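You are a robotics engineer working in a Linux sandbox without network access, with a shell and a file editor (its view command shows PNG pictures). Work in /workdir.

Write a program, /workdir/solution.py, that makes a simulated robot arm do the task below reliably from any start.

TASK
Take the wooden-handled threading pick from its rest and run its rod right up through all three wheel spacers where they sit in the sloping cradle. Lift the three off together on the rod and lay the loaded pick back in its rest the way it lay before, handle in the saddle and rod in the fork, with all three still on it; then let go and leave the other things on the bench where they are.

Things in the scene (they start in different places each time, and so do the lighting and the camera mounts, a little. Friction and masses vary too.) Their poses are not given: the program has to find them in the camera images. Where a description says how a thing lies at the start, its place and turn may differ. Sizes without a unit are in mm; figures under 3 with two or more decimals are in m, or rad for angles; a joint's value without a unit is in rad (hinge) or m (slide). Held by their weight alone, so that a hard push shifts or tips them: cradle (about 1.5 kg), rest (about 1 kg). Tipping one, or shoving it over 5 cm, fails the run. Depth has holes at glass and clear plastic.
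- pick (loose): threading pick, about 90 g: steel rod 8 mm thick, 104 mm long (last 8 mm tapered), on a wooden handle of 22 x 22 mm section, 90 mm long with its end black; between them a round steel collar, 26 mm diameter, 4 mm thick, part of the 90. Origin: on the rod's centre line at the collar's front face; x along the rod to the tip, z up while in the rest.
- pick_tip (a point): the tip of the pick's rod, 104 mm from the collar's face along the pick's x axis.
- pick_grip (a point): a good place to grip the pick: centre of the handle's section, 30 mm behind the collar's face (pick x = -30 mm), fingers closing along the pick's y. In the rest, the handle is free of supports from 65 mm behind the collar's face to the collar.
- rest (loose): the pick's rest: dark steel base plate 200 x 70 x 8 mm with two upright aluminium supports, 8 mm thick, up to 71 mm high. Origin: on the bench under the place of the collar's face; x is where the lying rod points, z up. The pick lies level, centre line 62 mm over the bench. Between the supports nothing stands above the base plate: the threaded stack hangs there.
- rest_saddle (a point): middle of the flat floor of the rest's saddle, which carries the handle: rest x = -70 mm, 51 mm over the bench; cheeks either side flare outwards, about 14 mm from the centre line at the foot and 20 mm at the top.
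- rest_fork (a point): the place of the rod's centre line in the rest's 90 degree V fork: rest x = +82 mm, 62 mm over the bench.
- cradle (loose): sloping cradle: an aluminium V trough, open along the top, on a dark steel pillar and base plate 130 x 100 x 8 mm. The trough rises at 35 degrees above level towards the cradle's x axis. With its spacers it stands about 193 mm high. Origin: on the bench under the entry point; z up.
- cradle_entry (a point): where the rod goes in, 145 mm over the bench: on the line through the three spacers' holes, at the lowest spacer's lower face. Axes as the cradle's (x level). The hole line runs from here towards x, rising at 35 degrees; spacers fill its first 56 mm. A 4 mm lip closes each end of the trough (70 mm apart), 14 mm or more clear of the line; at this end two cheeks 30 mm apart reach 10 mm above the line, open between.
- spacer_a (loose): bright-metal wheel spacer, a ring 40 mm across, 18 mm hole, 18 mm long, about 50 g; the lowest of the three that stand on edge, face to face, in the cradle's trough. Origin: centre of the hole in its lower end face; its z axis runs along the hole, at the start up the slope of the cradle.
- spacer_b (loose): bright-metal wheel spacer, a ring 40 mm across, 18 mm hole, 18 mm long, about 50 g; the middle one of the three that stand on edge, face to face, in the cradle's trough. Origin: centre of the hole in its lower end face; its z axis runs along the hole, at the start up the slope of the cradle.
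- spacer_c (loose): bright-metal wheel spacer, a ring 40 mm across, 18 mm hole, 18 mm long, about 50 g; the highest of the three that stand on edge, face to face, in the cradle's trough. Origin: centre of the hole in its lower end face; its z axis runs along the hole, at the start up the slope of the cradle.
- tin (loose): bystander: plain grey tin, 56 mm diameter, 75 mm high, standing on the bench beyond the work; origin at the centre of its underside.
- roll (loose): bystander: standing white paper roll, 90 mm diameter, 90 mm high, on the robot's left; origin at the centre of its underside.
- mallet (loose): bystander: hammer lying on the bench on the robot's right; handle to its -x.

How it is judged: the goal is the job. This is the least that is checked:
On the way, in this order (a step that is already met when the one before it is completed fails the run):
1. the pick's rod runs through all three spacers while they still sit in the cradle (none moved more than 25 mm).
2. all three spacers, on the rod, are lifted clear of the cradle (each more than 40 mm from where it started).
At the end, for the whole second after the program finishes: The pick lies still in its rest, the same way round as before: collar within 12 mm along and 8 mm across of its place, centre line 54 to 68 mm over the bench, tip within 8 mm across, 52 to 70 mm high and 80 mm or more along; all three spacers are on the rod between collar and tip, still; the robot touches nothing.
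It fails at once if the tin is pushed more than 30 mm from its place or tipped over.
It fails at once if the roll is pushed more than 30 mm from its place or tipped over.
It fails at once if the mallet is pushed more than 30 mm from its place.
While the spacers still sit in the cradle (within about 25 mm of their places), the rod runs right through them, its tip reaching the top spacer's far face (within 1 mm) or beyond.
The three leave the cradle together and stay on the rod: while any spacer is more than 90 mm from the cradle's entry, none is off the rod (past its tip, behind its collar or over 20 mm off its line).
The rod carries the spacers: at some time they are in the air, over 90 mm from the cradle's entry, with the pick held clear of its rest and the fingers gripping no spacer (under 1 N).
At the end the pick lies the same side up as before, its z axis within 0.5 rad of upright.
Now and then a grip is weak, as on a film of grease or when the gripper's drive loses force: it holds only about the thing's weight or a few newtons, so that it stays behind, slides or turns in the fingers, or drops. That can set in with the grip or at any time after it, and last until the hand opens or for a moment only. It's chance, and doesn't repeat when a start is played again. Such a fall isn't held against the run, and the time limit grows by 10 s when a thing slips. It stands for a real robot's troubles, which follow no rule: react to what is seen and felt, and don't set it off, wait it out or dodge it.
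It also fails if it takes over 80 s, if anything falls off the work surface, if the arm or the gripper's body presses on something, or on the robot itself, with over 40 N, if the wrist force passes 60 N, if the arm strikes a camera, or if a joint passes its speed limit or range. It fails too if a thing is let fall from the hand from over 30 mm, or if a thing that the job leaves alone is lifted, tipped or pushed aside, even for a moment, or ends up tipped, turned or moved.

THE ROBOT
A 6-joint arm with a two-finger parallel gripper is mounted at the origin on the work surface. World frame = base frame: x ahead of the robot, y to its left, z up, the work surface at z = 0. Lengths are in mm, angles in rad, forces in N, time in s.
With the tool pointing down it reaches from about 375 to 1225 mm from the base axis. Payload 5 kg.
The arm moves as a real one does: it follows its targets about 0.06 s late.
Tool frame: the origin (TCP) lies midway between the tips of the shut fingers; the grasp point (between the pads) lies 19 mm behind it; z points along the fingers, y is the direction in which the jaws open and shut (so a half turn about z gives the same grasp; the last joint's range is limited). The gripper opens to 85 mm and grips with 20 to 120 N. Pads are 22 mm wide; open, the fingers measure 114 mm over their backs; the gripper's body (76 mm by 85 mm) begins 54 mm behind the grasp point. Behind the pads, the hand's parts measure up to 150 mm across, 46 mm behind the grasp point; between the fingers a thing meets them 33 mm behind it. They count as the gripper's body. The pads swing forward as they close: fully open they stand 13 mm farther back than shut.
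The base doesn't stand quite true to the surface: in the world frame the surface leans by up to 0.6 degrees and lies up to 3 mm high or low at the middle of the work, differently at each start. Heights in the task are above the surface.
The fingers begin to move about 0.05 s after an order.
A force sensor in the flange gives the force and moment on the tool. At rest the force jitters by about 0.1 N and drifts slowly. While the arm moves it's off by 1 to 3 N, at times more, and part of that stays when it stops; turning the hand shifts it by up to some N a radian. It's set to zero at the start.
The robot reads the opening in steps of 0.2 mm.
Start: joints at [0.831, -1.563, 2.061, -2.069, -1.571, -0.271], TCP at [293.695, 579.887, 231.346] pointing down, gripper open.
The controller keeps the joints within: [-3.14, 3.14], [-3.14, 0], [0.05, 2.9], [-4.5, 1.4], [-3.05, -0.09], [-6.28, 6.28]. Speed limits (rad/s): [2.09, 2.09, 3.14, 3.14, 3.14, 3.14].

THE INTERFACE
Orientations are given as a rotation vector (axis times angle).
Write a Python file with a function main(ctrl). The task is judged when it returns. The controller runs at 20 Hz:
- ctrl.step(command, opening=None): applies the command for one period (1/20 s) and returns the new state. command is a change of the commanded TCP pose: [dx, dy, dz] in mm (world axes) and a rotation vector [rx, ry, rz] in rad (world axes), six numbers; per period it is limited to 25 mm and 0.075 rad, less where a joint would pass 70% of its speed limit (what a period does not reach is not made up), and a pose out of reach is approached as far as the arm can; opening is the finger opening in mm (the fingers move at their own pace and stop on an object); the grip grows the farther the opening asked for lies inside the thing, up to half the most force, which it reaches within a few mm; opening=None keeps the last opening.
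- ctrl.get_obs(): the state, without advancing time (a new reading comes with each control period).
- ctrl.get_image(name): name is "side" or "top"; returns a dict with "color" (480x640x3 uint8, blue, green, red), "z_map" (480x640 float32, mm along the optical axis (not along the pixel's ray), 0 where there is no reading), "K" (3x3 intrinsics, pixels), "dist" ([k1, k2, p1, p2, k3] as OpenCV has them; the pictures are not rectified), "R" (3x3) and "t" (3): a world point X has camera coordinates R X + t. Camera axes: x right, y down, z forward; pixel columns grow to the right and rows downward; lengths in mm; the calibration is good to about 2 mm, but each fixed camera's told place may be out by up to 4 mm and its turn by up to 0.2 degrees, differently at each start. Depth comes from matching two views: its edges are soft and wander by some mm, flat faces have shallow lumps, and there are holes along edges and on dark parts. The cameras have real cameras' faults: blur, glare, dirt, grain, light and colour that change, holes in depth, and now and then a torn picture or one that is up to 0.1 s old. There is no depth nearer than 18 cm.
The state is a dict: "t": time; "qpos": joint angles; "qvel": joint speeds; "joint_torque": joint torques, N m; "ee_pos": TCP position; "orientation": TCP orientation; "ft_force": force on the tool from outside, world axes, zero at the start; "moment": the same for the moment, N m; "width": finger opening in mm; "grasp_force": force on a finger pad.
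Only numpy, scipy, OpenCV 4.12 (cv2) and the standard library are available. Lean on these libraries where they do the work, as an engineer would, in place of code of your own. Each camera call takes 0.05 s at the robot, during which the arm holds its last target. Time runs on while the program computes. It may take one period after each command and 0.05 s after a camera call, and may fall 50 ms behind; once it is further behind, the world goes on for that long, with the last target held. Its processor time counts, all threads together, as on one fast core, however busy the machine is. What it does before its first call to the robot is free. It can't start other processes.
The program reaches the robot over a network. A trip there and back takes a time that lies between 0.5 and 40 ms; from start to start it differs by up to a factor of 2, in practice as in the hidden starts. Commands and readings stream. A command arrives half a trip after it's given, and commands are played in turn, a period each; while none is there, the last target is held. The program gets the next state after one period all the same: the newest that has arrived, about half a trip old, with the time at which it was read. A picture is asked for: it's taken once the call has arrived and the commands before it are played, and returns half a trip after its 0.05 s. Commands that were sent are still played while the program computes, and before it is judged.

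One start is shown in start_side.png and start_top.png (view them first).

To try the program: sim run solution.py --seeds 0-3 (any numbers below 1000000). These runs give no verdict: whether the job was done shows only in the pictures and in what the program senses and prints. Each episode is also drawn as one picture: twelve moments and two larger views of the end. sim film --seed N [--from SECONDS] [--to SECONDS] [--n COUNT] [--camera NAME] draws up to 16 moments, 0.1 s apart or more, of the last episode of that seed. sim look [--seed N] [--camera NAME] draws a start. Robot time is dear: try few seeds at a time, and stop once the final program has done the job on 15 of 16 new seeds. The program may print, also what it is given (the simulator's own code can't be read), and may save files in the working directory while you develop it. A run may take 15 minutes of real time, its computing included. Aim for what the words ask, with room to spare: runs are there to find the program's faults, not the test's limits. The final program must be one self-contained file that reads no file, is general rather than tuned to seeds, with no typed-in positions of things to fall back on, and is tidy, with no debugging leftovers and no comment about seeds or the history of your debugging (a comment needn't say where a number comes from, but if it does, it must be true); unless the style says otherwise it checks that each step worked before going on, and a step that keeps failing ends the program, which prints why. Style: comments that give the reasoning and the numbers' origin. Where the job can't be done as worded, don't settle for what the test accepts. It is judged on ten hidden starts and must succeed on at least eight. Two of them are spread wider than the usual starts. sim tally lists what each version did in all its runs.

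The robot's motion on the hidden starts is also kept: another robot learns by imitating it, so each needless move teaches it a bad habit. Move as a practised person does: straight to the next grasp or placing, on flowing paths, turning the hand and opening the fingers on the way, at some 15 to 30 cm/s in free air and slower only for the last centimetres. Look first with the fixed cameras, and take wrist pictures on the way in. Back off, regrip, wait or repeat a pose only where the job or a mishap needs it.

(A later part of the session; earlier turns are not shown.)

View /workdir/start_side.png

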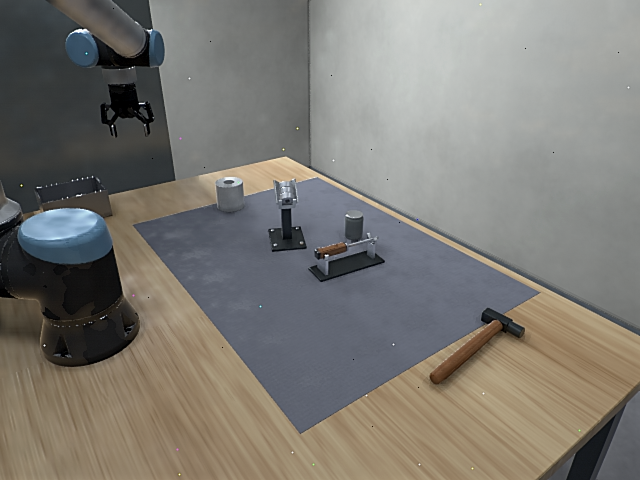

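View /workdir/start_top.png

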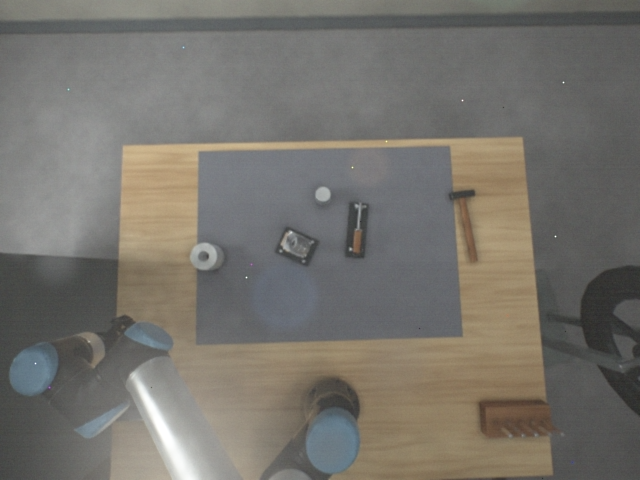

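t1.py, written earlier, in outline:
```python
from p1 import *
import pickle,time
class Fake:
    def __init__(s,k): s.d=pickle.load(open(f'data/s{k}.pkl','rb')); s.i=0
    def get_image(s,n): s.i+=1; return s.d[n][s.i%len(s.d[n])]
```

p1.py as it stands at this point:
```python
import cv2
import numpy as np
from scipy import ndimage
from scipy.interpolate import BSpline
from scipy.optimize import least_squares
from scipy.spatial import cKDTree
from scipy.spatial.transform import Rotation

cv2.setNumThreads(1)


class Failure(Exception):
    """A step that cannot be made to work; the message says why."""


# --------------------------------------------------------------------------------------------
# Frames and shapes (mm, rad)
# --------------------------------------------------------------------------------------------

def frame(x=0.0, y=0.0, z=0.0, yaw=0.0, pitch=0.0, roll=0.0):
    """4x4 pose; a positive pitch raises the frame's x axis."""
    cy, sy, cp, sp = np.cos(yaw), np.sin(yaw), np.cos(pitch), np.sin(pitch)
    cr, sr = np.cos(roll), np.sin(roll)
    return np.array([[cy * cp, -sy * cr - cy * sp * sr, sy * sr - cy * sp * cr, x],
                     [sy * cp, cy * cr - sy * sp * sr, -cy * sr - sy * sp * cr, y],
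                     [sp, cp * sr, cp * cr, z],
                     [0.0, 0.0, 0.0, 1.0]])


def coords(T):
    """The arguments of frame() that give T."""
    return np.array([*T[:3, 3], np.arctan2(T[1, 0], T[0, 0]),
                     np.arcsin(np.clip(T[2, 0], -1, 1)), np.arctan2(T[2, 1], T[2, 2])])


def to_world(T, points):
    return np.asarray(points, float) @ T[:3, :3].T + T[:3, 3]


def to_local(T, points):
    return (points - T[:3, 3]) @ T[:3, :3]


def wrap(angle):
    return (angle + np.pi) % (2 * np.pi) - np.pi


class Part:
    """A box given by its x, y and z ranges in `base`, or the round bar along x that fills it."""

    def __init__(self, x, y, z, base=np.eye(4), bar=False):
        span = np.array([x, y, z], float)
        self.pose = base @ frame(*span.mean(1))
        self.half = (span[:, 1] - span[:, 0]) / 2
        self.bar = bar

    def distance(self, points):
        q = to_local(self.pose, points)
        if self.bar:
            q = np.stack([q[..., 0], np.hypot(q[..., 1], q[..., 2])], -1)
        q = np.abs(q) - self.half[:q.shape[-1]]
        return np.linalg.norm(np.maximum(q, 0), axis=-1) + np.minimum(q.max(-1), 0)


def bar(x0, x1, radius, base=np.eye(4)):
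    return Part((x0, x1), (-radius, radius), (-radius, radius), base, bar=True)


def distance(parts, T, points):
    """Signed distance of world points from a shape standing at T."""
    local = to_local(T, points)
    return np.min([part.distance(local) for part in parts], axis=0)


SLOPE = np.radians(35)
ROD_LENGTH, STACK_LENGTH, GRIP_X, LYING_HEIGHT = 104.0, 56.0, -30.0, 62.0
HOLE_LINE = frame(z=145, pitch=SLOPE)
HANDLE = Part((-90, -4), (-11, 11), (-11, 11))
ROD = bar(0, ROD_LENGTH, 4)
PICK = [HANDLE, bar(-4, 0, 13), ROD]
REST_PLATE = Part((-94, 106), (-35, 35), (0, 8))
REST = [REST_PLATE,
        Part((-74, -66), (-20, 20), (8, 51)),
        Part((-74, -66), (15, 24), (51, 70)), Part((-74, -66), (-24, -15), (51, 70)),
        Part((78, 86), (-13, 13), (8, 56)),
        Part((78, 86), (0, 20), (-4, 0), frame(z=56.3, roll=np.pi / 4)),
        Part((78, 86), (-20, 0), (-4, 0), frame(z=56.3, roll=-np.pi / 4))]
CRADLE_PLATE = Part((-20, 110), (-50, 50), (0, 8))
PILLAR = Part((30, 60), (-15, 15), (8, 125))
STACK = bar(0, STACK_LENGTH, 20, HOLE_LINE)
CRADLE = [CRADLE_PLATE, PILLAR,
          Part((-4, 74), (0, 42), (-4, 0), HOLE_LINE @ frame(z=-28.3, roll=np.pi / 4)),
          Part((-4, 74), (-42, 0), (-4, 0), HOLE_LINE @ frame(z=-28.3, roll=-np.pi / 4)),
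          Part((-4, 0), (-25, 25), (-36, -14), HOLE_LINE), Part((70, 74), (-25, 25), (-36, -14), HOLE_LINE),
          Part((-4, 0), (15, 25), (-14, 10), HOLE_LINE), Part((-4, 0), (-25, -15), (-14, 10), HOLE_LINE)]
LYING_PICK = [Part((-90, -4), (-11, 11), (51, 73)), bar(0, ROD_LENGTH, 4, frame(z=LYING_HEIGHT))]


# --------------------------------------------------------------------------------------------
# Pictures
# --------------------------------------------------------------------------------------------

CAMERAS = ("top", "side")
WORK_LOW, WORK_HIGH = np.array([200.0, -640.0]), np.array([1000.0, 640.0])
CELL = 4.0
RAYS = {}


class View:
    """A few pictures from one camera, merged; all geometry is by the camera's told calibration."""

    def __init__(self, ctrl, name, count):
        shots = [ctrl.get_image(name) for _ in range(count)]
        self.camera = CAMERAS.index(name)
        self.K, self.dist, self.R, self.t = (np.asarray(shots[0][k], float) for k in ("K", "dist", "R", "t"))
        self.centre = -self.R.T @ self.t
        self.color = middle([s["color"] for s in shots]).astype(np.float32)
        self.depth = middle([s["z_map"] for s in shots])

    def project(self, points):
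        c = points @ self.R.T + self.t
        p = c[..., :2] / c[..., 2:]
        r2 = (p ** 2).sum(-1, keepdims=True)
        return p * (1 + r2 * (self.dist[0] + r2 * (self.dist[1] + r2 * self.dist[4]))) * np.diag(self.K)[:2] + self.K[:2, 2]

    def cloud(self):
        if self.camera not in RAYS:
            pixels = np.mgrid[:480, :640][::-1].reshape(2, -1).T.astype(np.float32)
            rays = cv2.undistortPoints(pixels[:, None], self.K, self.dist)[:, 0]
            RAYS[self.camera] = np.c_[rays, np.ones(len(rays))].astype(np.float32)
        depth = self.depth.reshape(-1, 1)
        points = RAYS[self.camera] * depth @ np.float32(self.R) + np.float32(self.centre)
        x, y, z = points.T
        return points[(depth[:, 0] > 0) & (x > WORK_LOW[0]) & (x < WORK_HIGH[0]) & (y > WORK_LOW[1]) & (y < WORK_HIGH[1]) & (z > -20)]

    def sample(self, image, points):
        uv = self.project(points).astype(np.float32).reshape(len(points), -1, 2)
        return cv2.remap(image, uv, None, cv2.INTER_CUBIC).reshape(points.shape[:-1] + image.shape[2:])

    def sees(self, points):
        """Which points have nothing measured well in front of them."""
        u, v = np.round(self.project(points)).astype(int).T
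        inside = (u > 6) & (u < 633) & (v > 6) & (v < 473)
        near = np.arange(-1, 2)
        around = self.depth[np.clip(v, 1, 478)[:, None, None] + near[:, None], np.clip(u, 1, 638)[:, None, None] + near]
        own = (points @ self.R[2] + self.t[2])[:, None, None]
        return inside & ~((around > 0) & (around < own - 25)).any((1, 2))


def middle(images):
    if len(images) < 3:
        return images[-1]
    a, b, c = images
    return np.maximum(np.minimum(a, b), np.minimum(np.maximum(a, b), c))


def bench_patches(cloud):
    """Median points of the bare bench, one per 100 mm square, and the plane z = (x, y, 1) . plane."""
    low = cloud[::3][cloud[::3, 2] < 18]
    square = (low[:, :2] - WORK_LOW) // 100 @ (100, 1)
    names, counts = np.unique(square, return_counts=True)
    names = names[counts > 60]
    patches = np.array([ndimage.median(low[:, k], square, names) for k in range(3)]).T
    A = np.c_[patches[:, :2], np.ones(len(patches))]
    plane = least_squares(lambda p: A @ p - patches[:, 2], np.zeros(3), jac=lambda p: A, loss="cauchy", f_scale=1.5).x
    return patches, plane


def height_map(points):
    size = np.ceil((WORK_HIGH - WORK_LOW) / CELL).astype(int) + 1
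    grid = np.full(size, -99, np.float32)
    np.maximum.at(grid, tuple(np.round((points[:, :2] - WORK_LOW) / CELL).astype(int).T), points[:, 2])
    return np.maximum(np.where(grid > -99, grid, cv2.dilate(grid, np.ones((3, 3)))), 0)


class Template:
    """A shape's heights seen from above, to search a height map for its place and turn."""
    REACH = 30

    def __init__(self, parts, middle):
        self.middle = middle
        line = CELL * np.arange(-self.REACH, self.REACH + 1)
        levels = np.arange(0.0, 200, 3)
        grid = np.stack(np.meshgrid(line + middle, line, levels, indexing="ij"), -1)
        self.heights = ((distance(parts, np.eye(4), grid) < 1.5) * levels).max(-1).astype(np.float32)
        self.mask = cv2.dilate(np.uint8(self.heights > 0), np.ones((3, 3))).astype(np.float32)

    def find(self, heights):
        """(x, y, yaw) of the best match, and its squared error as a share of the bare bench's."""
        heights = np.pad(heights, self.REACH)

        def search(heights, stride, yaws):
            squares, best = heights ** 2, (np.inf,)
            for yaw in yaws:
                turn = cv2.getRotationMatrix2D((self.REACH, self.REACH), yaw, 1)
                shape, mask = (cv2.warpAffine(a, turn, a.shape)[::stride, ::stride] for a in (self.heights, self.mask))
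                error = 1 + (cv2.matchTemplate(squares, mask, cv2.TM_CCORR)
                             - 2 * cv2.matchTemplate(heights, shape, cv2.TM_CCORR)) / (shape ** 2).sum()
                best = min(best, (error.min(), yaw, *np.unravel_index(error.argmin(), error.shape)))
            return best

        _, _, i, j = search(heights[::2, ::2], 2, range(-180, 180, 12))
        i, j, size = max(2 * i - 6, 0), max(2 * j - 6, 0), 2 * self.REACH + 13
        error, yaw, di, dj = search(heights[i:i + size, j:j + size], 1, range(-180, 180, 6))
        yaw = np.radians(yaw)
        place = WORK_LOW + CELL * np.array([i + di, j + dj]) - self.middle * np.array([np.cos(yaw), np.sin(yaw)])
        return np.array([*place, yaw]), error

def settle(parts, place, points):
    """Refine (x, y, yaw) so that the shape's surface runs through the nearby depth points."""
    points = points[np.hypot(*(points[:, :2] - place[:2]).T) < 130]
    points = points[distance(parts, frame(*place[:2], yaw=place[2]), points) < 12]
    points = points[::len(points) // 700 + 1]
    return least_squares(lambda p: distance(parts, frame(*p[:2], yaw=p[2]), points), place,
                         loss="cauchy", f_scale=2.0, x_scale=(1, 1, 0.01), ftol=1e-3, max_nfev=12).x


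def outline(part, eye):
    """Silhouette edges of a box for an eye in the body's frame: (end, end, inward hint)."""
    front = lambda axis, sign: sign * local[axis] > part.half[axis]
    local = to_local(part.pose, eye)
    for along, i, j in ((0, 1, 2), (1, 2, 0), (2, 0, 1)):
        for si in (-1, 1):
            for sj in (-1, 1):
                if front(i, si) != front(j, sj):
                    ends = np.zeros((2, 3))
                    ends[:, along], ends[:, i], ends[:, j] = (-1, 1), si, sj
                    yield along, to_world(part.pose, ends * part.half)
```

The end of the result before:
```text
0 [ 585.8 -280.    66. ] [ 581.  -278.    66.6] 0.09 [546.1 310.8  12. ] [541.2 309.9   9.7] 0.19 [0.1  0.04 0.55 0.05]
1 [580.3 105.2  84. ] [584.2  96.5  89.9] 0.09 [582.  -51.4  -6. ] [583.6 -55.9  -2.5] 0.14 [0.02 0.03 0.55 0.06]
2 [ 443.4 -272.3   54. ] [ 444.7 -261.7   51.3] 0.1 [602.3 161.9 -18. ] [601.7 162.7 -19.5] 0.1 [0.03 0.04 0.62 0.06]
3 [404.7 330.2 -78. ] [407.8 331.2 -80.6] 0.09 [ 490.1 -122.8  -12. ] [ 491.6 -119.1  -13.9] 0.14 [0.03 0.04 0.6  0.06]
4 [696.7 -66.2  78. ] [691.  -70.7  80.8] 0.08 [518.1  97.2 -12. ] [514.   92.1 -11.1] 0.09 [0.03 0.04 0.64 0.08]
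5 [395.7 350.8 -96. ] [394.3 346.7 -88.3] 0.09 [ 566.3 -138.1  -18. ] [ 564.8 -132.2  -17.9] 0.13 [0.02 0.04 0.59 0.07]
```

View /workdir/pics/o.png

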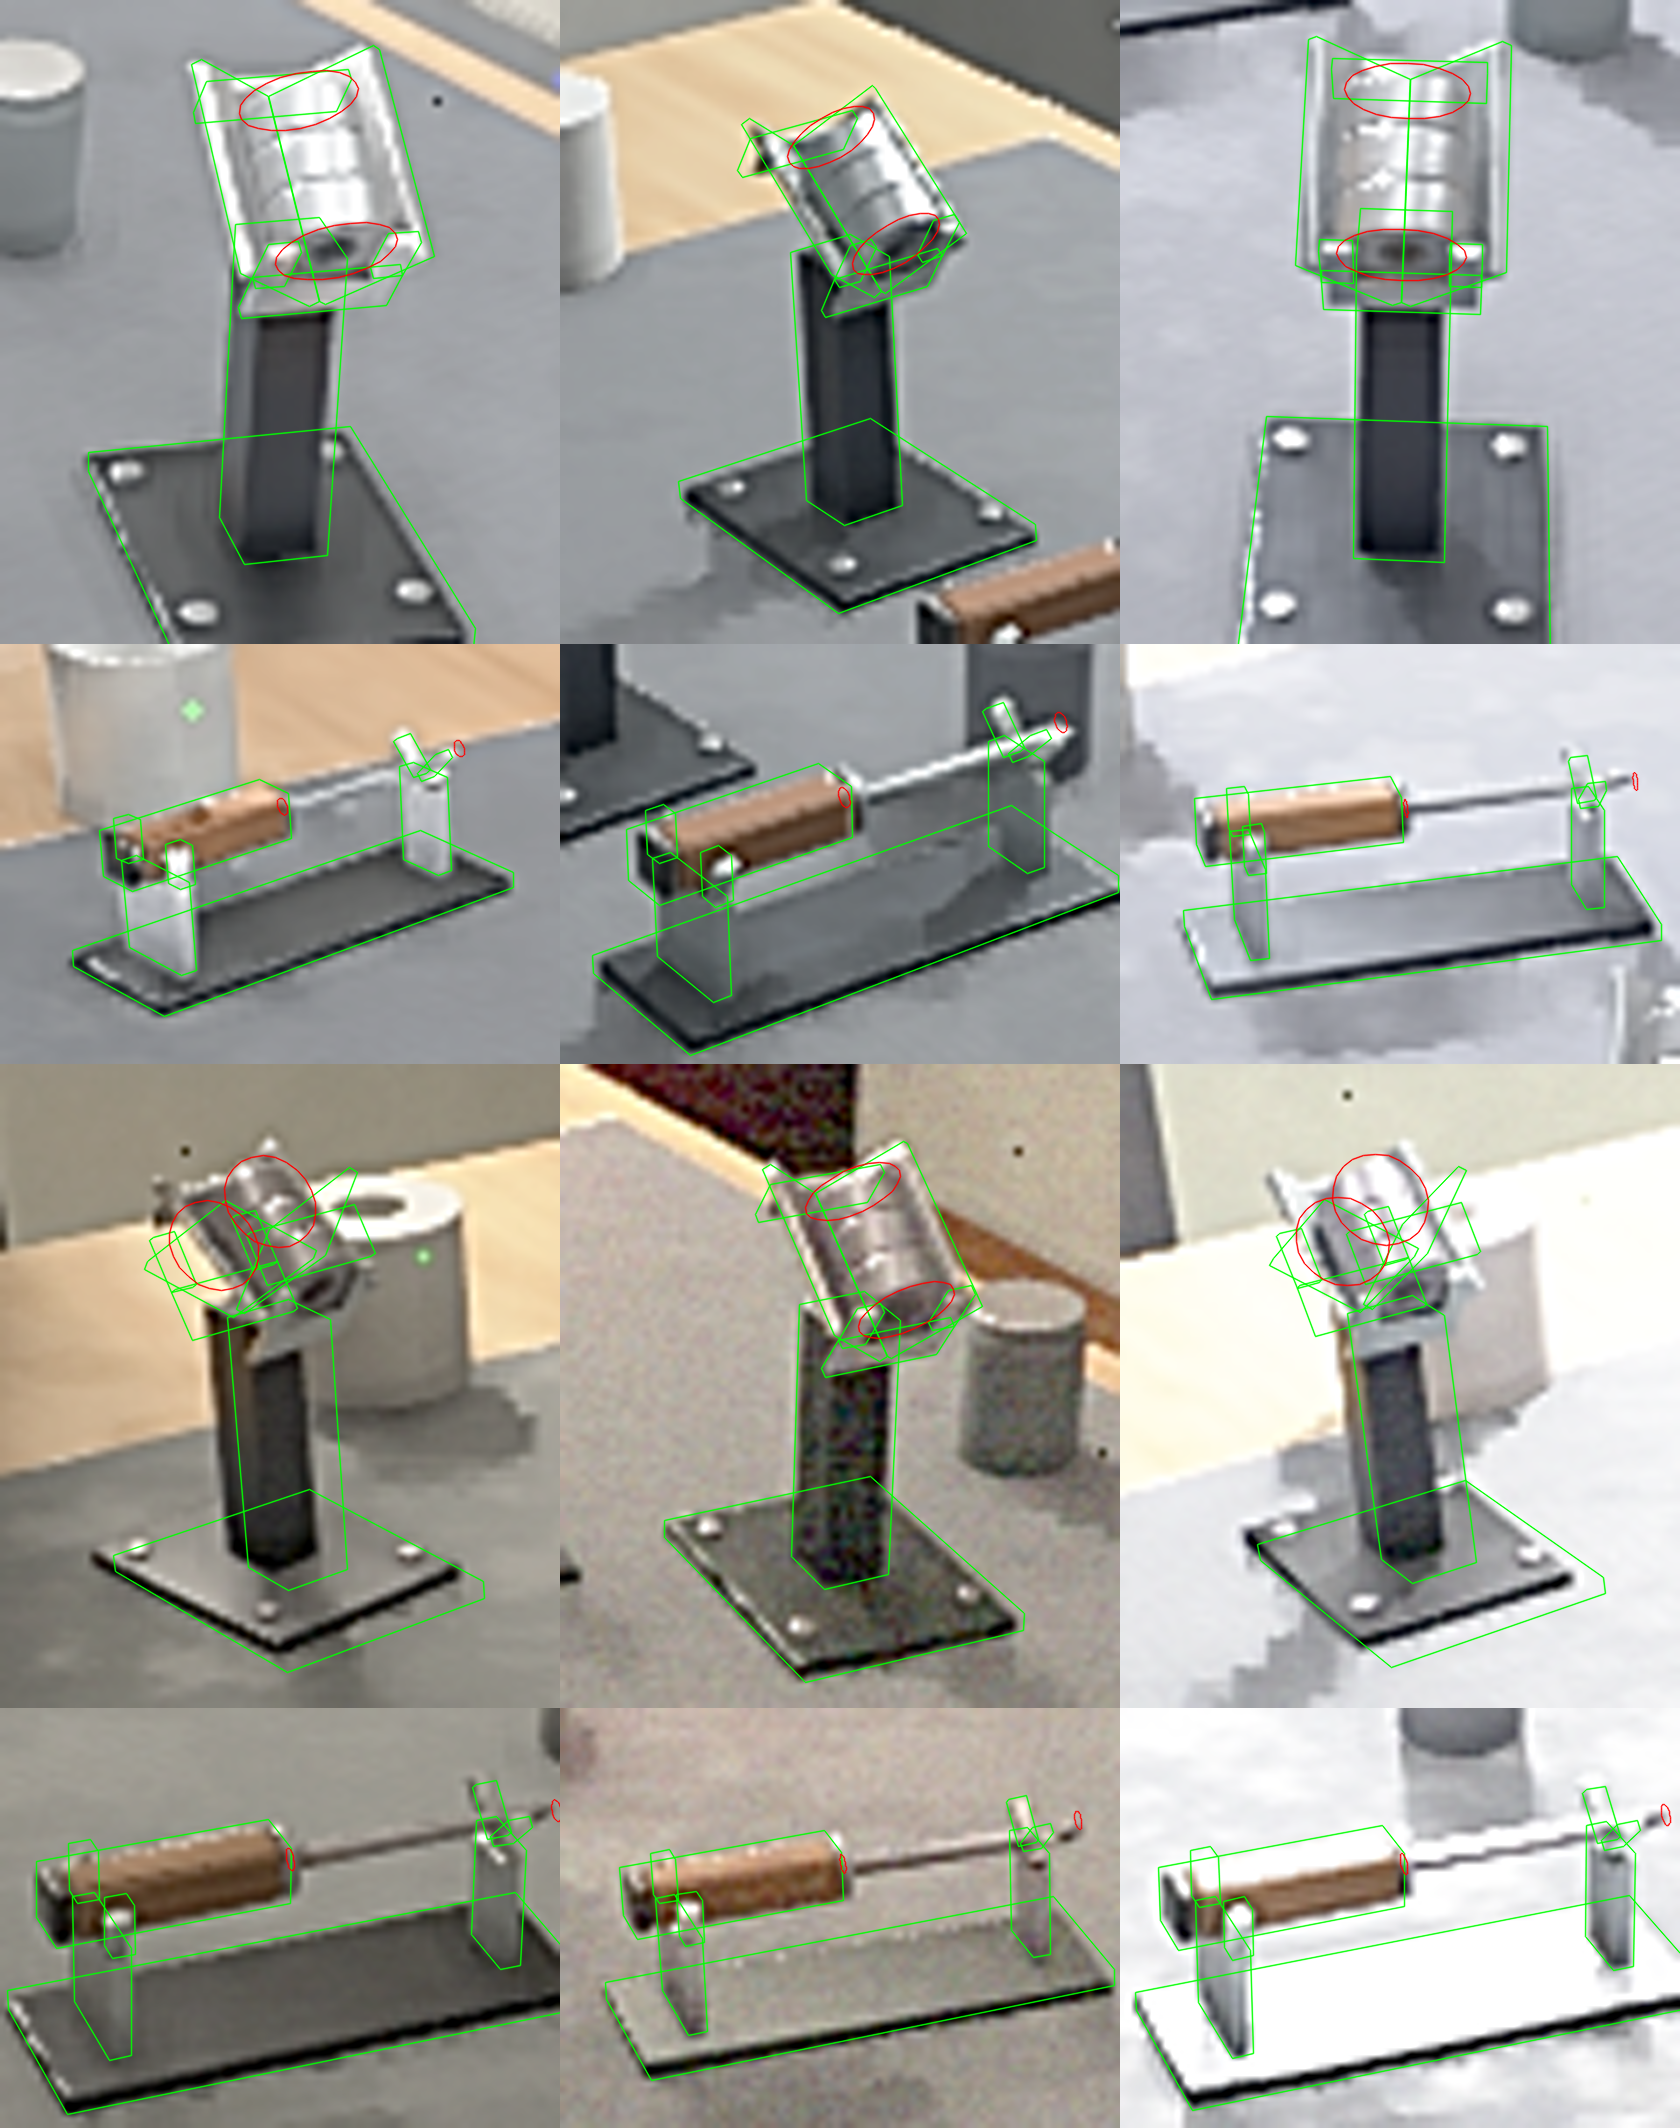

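```bash
cd /workdir; python3 - <<'E'
s=open('p1.py').read()
s=s[:s.index("class Template")]
s=s.replace("Part((30, 60), (-15, 15), (8, 125))","Part((31, 59), (-14, 14), (8, 125))")
s+='''class Shape:
    """A thing that stands on the bench, to be searched for in the depth pictures."""
    REACH = 15

    def __init__(self, parts, middle):
        self.parts, self.middle = parts, middle
        line = CELL / 2 * np.arange(-4 * self.REACH, 4 * self.REACH + 1)
        levels = np.arange(0.0, 200, 3)
        grid = np.stack(np.meshgrid(line + middle, line, levels, indexing="ij"), -1).astype(np.float32)
        heights = ((distance(parts, np.eye(4), grid) < 1.5) * levels).max(-1).astype(np.float32)
        self.templates = []
        for yaw in range(0, 180, 12):
            turn = cv2.getRotationMatrix2D((4 * self.REACH, 4 * self.REACH), yaw, 1)
            shape = cv2.blur(cv2.warpAffine(heights, turn, heights.shape), (5, 5))[::4, ::4]
            self.templates.append((np.radians(yaw), shape, np.float32(shape > 0)))

    def find(self, heights, points):
        heights = np.pad(cv2.blur(heights, (3, 3))[::2, ::2], self.REACH)
        best = (np.inf,)
        for yaw, shape, mask in self.templates:
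            error = 1 + (cv2.matchTemplate(heights ** 2, mask, cv2.TM_CCORR)
                         - 2 * cv2.matchTemplate(heights, shape, cv2.TM_CCORR)) / (shape ** 2).sum()
            best = min(best, (error.min(), yaw, *np.unravel_index(error.argmin(), error.shape)))
        error, yaw, *cell = best
        centre = WORK_LOW + 2 * CELL * np.array(cell)
        points = points[np.hypot(*(points[:, :2] - centre).T) < 110]
        points = points[::len(points) // 500 + 1]
        stand = lambda p: frame(p[0], p[1], yaw=p[2]) @ frame(x=-self.middle)
        misfit = lambda p: distance(self.parts, stand(p), points)
        starts = sorted(([*centre, yaw + k * np.pi / 2] for k in range(4)), key=lambda p: np.minimum(abs(misfit(p)), 15).sum())
        fits = [least_squares(misfit, p, loss="cauchy", f_scale=2.5, x_scale=(1, 1, 0.02), ftol=1e-3, max_nfev=10) for p in starts[:2]]
        fit = min(fits, key=lambda f: f.cost)
        self.dbg = (error, [round(f.cost) for f in fits], (abs(fit.fun) < 5).mean())
        return coords(stand(fit.x))[[0, 1, 3]]


def outline(part, eye):
    """Silhouette edges of a box for an eye in the body's frame: (end, end, inward hint)."""
    front = lambda axis, sign: sign * local[axis] > part.half[axis]
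    local = to_local(part.pose, eye)
    for along, i, j in ((0, 1, 2), (1, 2, 0), (2, 0, 1)):
        for si in (-1, 1):
            for sj in (-1, 1):
                if front(i, si) != front(j, sj):
                    ends = np.zeros((2, 3))
                    ends[:, along], ends[:, i], ends[:, j] = (-1, 1), si, sj
                    yield along, to_world(part.pose, ends * part.half)


OFFSETS = np.arange(-7, 7.01, 0.25)


def sight_edges(view, T, part, axes, window, reach=np.inf):
    """Measure where a part's outline lies in the picture.

    Rows: point on the body (3), unit normal of the plane through the camera in which it was seen (3), weight.
    """
    eye = to_local(T, view.centre)
    lines = [(0, to_world(part.pose, [(-part.half[0], 0, 0), (part.half[0], 0, 0)]))] if part.bar else outline(part, eye)
    rows = []
    for axis, (a, b) in lines:
        if axis not in axes:
            continue
        length = np.linalg.norm(np.subtract(*view.project(to_world(T, [a, b]))))
        pieces = max(1, round(length / 9))
        along = np.linspace(1.5 / length, 1 - 1.5 / length, 8 * pieces)[:, None]
        for body in (a + along * (b - a)).reshape(pieces, 8, 3):
            body = body[view.sees(to_world(T, body))]
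            if len(body) < 6 or length < 5:
                continue
            points = to_world(T, body)
            ray = points.mean(0) - view.centre
            across = np.cross(ray, points[-1] - points[0])
            across *= np.sign(across @ (points[0] - to_world(T @ part.pose, np.zeros(3))) + 1e-3) / np.linalg.norm(across)
            pixel = np.linalg.norm(ray) / view.K[0, 0]
            profile = view.sample(view.color, points[:, None] + np.outer(OFFSETS * pixel, across)).mean(0)
            if part.bar:
                response = -ndimage.gaussian_filter1d(profile, 4.0, axis=0, order=2) * 16
                response = np.linalg.norm(response, axis=1)
            else:
                response = np.linalg.norm(ndimage.gaussian_filter1d(profile, 1.5, axis=0, order=1) * 4, axis=1)
            peaks = np.flatnonzero((response[1:-1] > response[:-2]) & (response[1:-1] >= response[2:])) + 1
            peaks = peaks[abs(OFFSETS[peaks]) < 2 * window]
            if not len(peaks):
                continue
            k = peaks[np.argmax(response[peaks] * np.exp(-0.5 * (OFFSETS[peaks] / window) ** 2))]
            low, top, high = response[k - 1:k + 2]
            shift = (OFFSETS[k] + 0.125 * (high - low) / (2 * top - low - high)) * pixel
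            normal = across - shift * ray / (ray @ ray)
            sigma = pixel * np.hypot(0.3, 3.0 / top)
            rows.append([*body.mean(0), *normal / np.linalg.norm(normal), 1 / sigma])
    return np.array(rows).reshape(-1, 7)


class Scene:
    """Joint estimate of both cameras' errors, the bench's lie, and the poses of rest, cradle and pick."""
    TOP, SIDE, BENCH, REST, CRADLE, LIE, GRIP = (slice(*s) for s in ((0, 7), (7, 14), (14, 17), (17, 20), (20, 23), (23, 26), (26, 32)))
    SPREAD = np.array(2 * ([2.0] * 3 + [0.0016] * 3 + [0.002]) + [2.0, 0.007, 0.007] + 2 * [30, 30, 0.5] + [1.0, 0.7, 0.006] + [0.7, 0.2, 0.7, 0.003, 0.006, 0.003])

    def __init__(self, ctrl, shapes):
        self.views = [View(ctrl, name, 3) for name in CAMERAS]
        self.patches, above = [], []
        for view in self.views:
            cloud = view.cloud()
            patches, plane = bench_patches(cloud)
            cloud[:, 2] -= cloud[:, :2] @ plane[:2] + plane[2]
            self.patches.append(patches)
            above.append(cloud[cloud[:, 2] < 215])
        heights = height_map(above[0])
        points = np.vstack(above)
        self.x = np.zeros(len(self.SPREAD))
        self.x[self.REST], self.x[self.CRADLE] = (shape.find(heights, points[points[:, 2] > 5]) for shape in shapes)
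        self.prior = self.x.copy()
        self.sightings = []
        self.adjust()
        for window in (2.0, 1.0, 0.7):
            self.sightings = [self.sight(view, pose, part, axes, window) for view in self.views for pose, part, axes in (
                (self.rest, REST_PLATE, (0, 1)), (self.cradle, CRADLE_PLATE, (0, 1)), (self.cradle, PILLAR, (2,)),
                (self.lying, HANDLE, (0,)), (self.lying, bar(8, 72, 4), (0,)))]
            self.adjust()

    def bench(self, x):
        height, dx, dy = x[self.BENCH]
        return frame(550, 0, height, 0, dx, dy) @ frame(-550)

    def rest(self, x):
        px, py, yaw = x[self.REST]
        return self.bench(x) @ frame(px, py, yaw=yaw)

    def cradle(self, x):
        px, py, yaw = x[self.CRADLE]
        return self.bench(x) @ frame(px, py, yaw=yaw)

    def lying(self, x):
        px, py, yaw = x[self.LIE]
        return self.rest(x) @ frame(px, py, LYING_HEIGHT, yaw)

    def warp(self, x, view):
        """Takes a true position to where the camera's told calibration puts it."""
        error = x[(self.TOP, self.SIDE)[view.camera]]
        return frame(*view.centre) @ frame(*error[:6]) @ frame(*-view.centre)

    def sight(self, view, pose, part, axes, window):
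        return view, pose, sight_edges(view, self.warp(self.x, view) @ pose(self.x), part, axes, window)

    def residuals(self, x):
        out = []
        warps = [self.warp(x, view) for view in self.views]
        bench = self.bench(x)
        for view, warp, patches, error in zip(self.views, warps, self.patches, (self.TOP, self.SIDE)):
            scaled = view.centre + (patches - view.centre) * (1 + x[error][6])
            out.append(to_local(warp @ bench, scaled)[:, 2] / 2.0)
        poses = {pose: pose(x) for pose in {s[1] for s in self.sightings}}
        for view, pose, rows in self.sightings:
            points = to_world(warps[view.camera] @ poses[pose], rows[:, :3])
            out.append(((points - view.centre) * rows[:, 3:6]).sum(1) * rows[:, 6])
        return np.concatenate(out)

    def adjust(self):
        def cost(u):
            r = self.residuals(self.prior + u * self.SPREAD)
            return np.r_[np.sign(r) * 1.5 * np.sqrt(np.log1p((r / 1.5) ** 2)), u]
        fit = least_squares(cost, (self.x - self.prior) / self.SPREAD, method="lm", ftol=1e-2, x_scale="jac")
        self.fit = fit
        self.x = self.prior + fit.x * self.SPREAD
'''
open('p1.py','w').write(s)
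E
cat > t2.py <<'E'
from t1 import *
np.set_printoptions(suppress=True,linewidth=170,precision=2)
t=time.process_time();shapes=[Shape(REST+LYING_PICK,6),Shape(CRADLE+[STACK],35)];print(time.process_time()-t)
A=[[],[]];R={}
for k in range(6):
    t0=time.process_time();S=Scene(Fake(k),shapes);print(k,'time',time.process_time()-t0,[s.dbg for s in shapes])
    print((S.x/S.SPREAD)[:17],S.x[17:23]-S.prior[17:23],S.x[23:26])
    for i,(v,pose,rows) in enumerate(S.sightings):
        P=to_world(S.warp(S.x,v)@pose(S.x),rows[:,:3]); R.setdefault(i,[]).append(-((P-v.centre)*rows[:,3:6]).sum(1))
    for v in S.views:
        W=S.warp(S.x,v);Tc=W@S.cradle(S.x);Tr=W@S.rest(S.x)
        ims=[]
        for im,f in (draw(v,[([CRADLE_PLATE,PILLAR,bar(0,56,9,HOLE_LINE)],Tc)],to_world(Tc,[45,0,90]),40,46 if v.camera else 30,7),draw(v,[([REST_PLATE],Tr),([HANDLE,ROD],W@S.lying(S.x))],to_world(Tr,[0,0,35]),40,30 if v.camera else 36,7)):
            for vv,pose,rows in S.sightings:
                if vv is v:
                    P=to_world(W@pose(S.x),rows[:,:3]);P-=((P-v.centre)*rows[:,3:6]).sum(1)[:,None]*rows[:,3:6]
                    for p,w in zip(P,rows[:,6]): cv2.circle(im,f(p),int(1+3*w),(255,0,255),-1)
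            ims.append(im)
        A[v.camera].append(np.vstack(ims))
for i in R: print(i,[len(r) for r in R[i]],np.array([np.median(r) if len(r) else 0 for r in R[i]]),np.concatenate(R[i]).std().round(2))
for n,B in zip('ab',A): cv2.imwrite(f'pics/o{n}.png',np.vstack([np.hstack(B[:3]),np.hstack(B[3:])]))
E
export OPENBLAS_NUM_THREADS=1; python3 t2.py
```

View /workdir/pics/oa.png

View /workdir/pics/ob.png

```text
34.706230051999995
0 time 0.9594123569999979 [(np.float32(0.11426705), [1264, 1614], np.float64(0.8218884120171673)), (np.float32(0.0414474), [844, 1887], np.float64(0.9117647058823529))]
[ 0.    0.5   0.66 -0.45  0.69  0.06  1.27 -0.01 -0.5  -0.19  0.24 -0.81  0.26  0.11  0.47 -0.31  1.  ] [-0.55 -2.35 -0.01 -1.64  3.34 -0.04] [-0.    0.04  0.  ]
1 time 0.6269763359999985 [(np.float32(0.1149832), [1227, 1652], np.float64(0.7990867579908676)), (np.float32(0.040953875), [1783, 1164], np.float64(0.8391304347826087))]
[-0.37  0.67 -0.   -0.34 -0.48  1.27 -0.13  0.36 -0.66 -0.07 -0.22 -0.06 -1.01  1.06 -0.08 -1.41  0.  ] [-0.65  0.81 -0.02  0.24  3.97  0.  ] [-0.01  0.65  0.  ]
2 time 0.665287456999998 [(np.float32(0.3006301), [1404, 1854], np.float64(0.7670588235294118)), (np.float32(0.052183747), [739, 1909], np.float64(0.9227373068432672))]
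[-0.86 -0.74  0.1  -0.29 -0.53 -0.45 -0.15  0.88  0.73 -0.18 -0.08  0.16  0.19 -0.1  -0.09  0.52  1.03] [ 6.91 -1.29 -0.08 -0.91 -0.09 -0.01] [ 0.02 -0.44  0.  ]
3 time 0.640604555000003 [(np.float32(0.3038171), [1263, 1782], np.float64(0.8032036613272311)), (np.float32(0.067620575), [1017, 1893], np.float64(0.8869936034115139))]
[-0.29 -0.7   0.21 -0.2  -0.38 -0.2  -0.35  0.3   0.7  -1.08  0.28 -0.   -0.95 -0.6  -0.87  1.38  0.12] [-0.88 -1.82  0.    1.46  0.62  0.03] [ 0.01 -0.97  0.  ]
4 time 0.7205483979999983 [(np.float32(0.3471979), [1358, 1950], np.float64(0.7697674418604651)), (np.float32(0.043070316), [865, 1751], np.float64(0.8978622327790974))]
[-0.12  0.08 -0.09  0.22  0.64  0.46 -0.21  0.11 -0.06  0.52 -0.33 -0.69 -0.04  0.86  0.42 -1.08 -0.14] [-2.29  2.96 -0.03 -1.49  2.95 -0.05] [ 0.01 -1.09  0.  ]
5 time 0.5630995910000038 [(np.float32(0.31524467), [1279, 1803], np.float64(0.7777777777777778)), (np.float32(0.05256468), [983, 1912], np.float64(0.8879310344827587))]
[ 0.18 -0.51 -0.53 -0.51 -0.43 -0.31 -0.57 -0.16  0.52  0.14  0.87  0.54  0.49  0.26 -0.39 -0.1   1.38] [ 3.76  1.02 -0.05  2.35  1.51  0.04] [ 0.01 -1.15  0.  ]
0 [12, 14, 13, 15, 15, 15] [ 1.46  0.36 -0.69  0.09 -0.01 -0.74] 1.72
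1 [9, 10, 9, 11, 9, 10] [ 1.33  0.    0.26  0.56  0.18 -0.23] 0.83
2 [0, 0, 0, 0, 0, 0] [0 0 0 0 0 0] nan
3 [6, 6, 4, 6, 6, 5] [-0.   -0.24 -0.02 -1.19  0.39 -0.6 ] 1.84
4 [2, 2, 2, 2, 2, 2] [-0.32 -0.03  0.77  1.81 -0.49 -1.44] 1.45
5 [14, 15, 15, 20, 17, 16] [-0.82 -1.02 -1.12 -0.77 -0.33  0.24] 1.24
6 [15, 8, 15, 10, 11, 11] [-0.29 -1.61 -0.36 -0.24 -0.4  -0.44] 0.96
7 [9, 7, 8, 7, 7, 7] [-0.46 -0.26 -0.32 -0.33 -0.33 -0.61] 0.54
8 [6, 6, 6, 7, 6, 8] [-1.94  0.35 -1.95 -1.1  -0.91 -1.5 ] 1.23
9 [2, 2, 2, 3, 2, 3] [-0.62 -1.06 -3.04  0.17 -0.52  1.07] 1.9
numpy/_core/_methods.py:222: RuntimeWarning: Degrees of freedom <= 0 for slice
  ret = _var(a, axis=axis, dtype=dtype, out=out, ddof=ddof,
numpy/_core/_methods.py:180: RuntimeWarning: invalid value encountered in divide
  arrmean = um.true_divide(arrmean, div, out=arrmean,
numpy/_core/_methods.py:214: RuntimeWarning: invalid value encountered in scalar divide
  ret = ret.dtype.type(ret / rcount)
```

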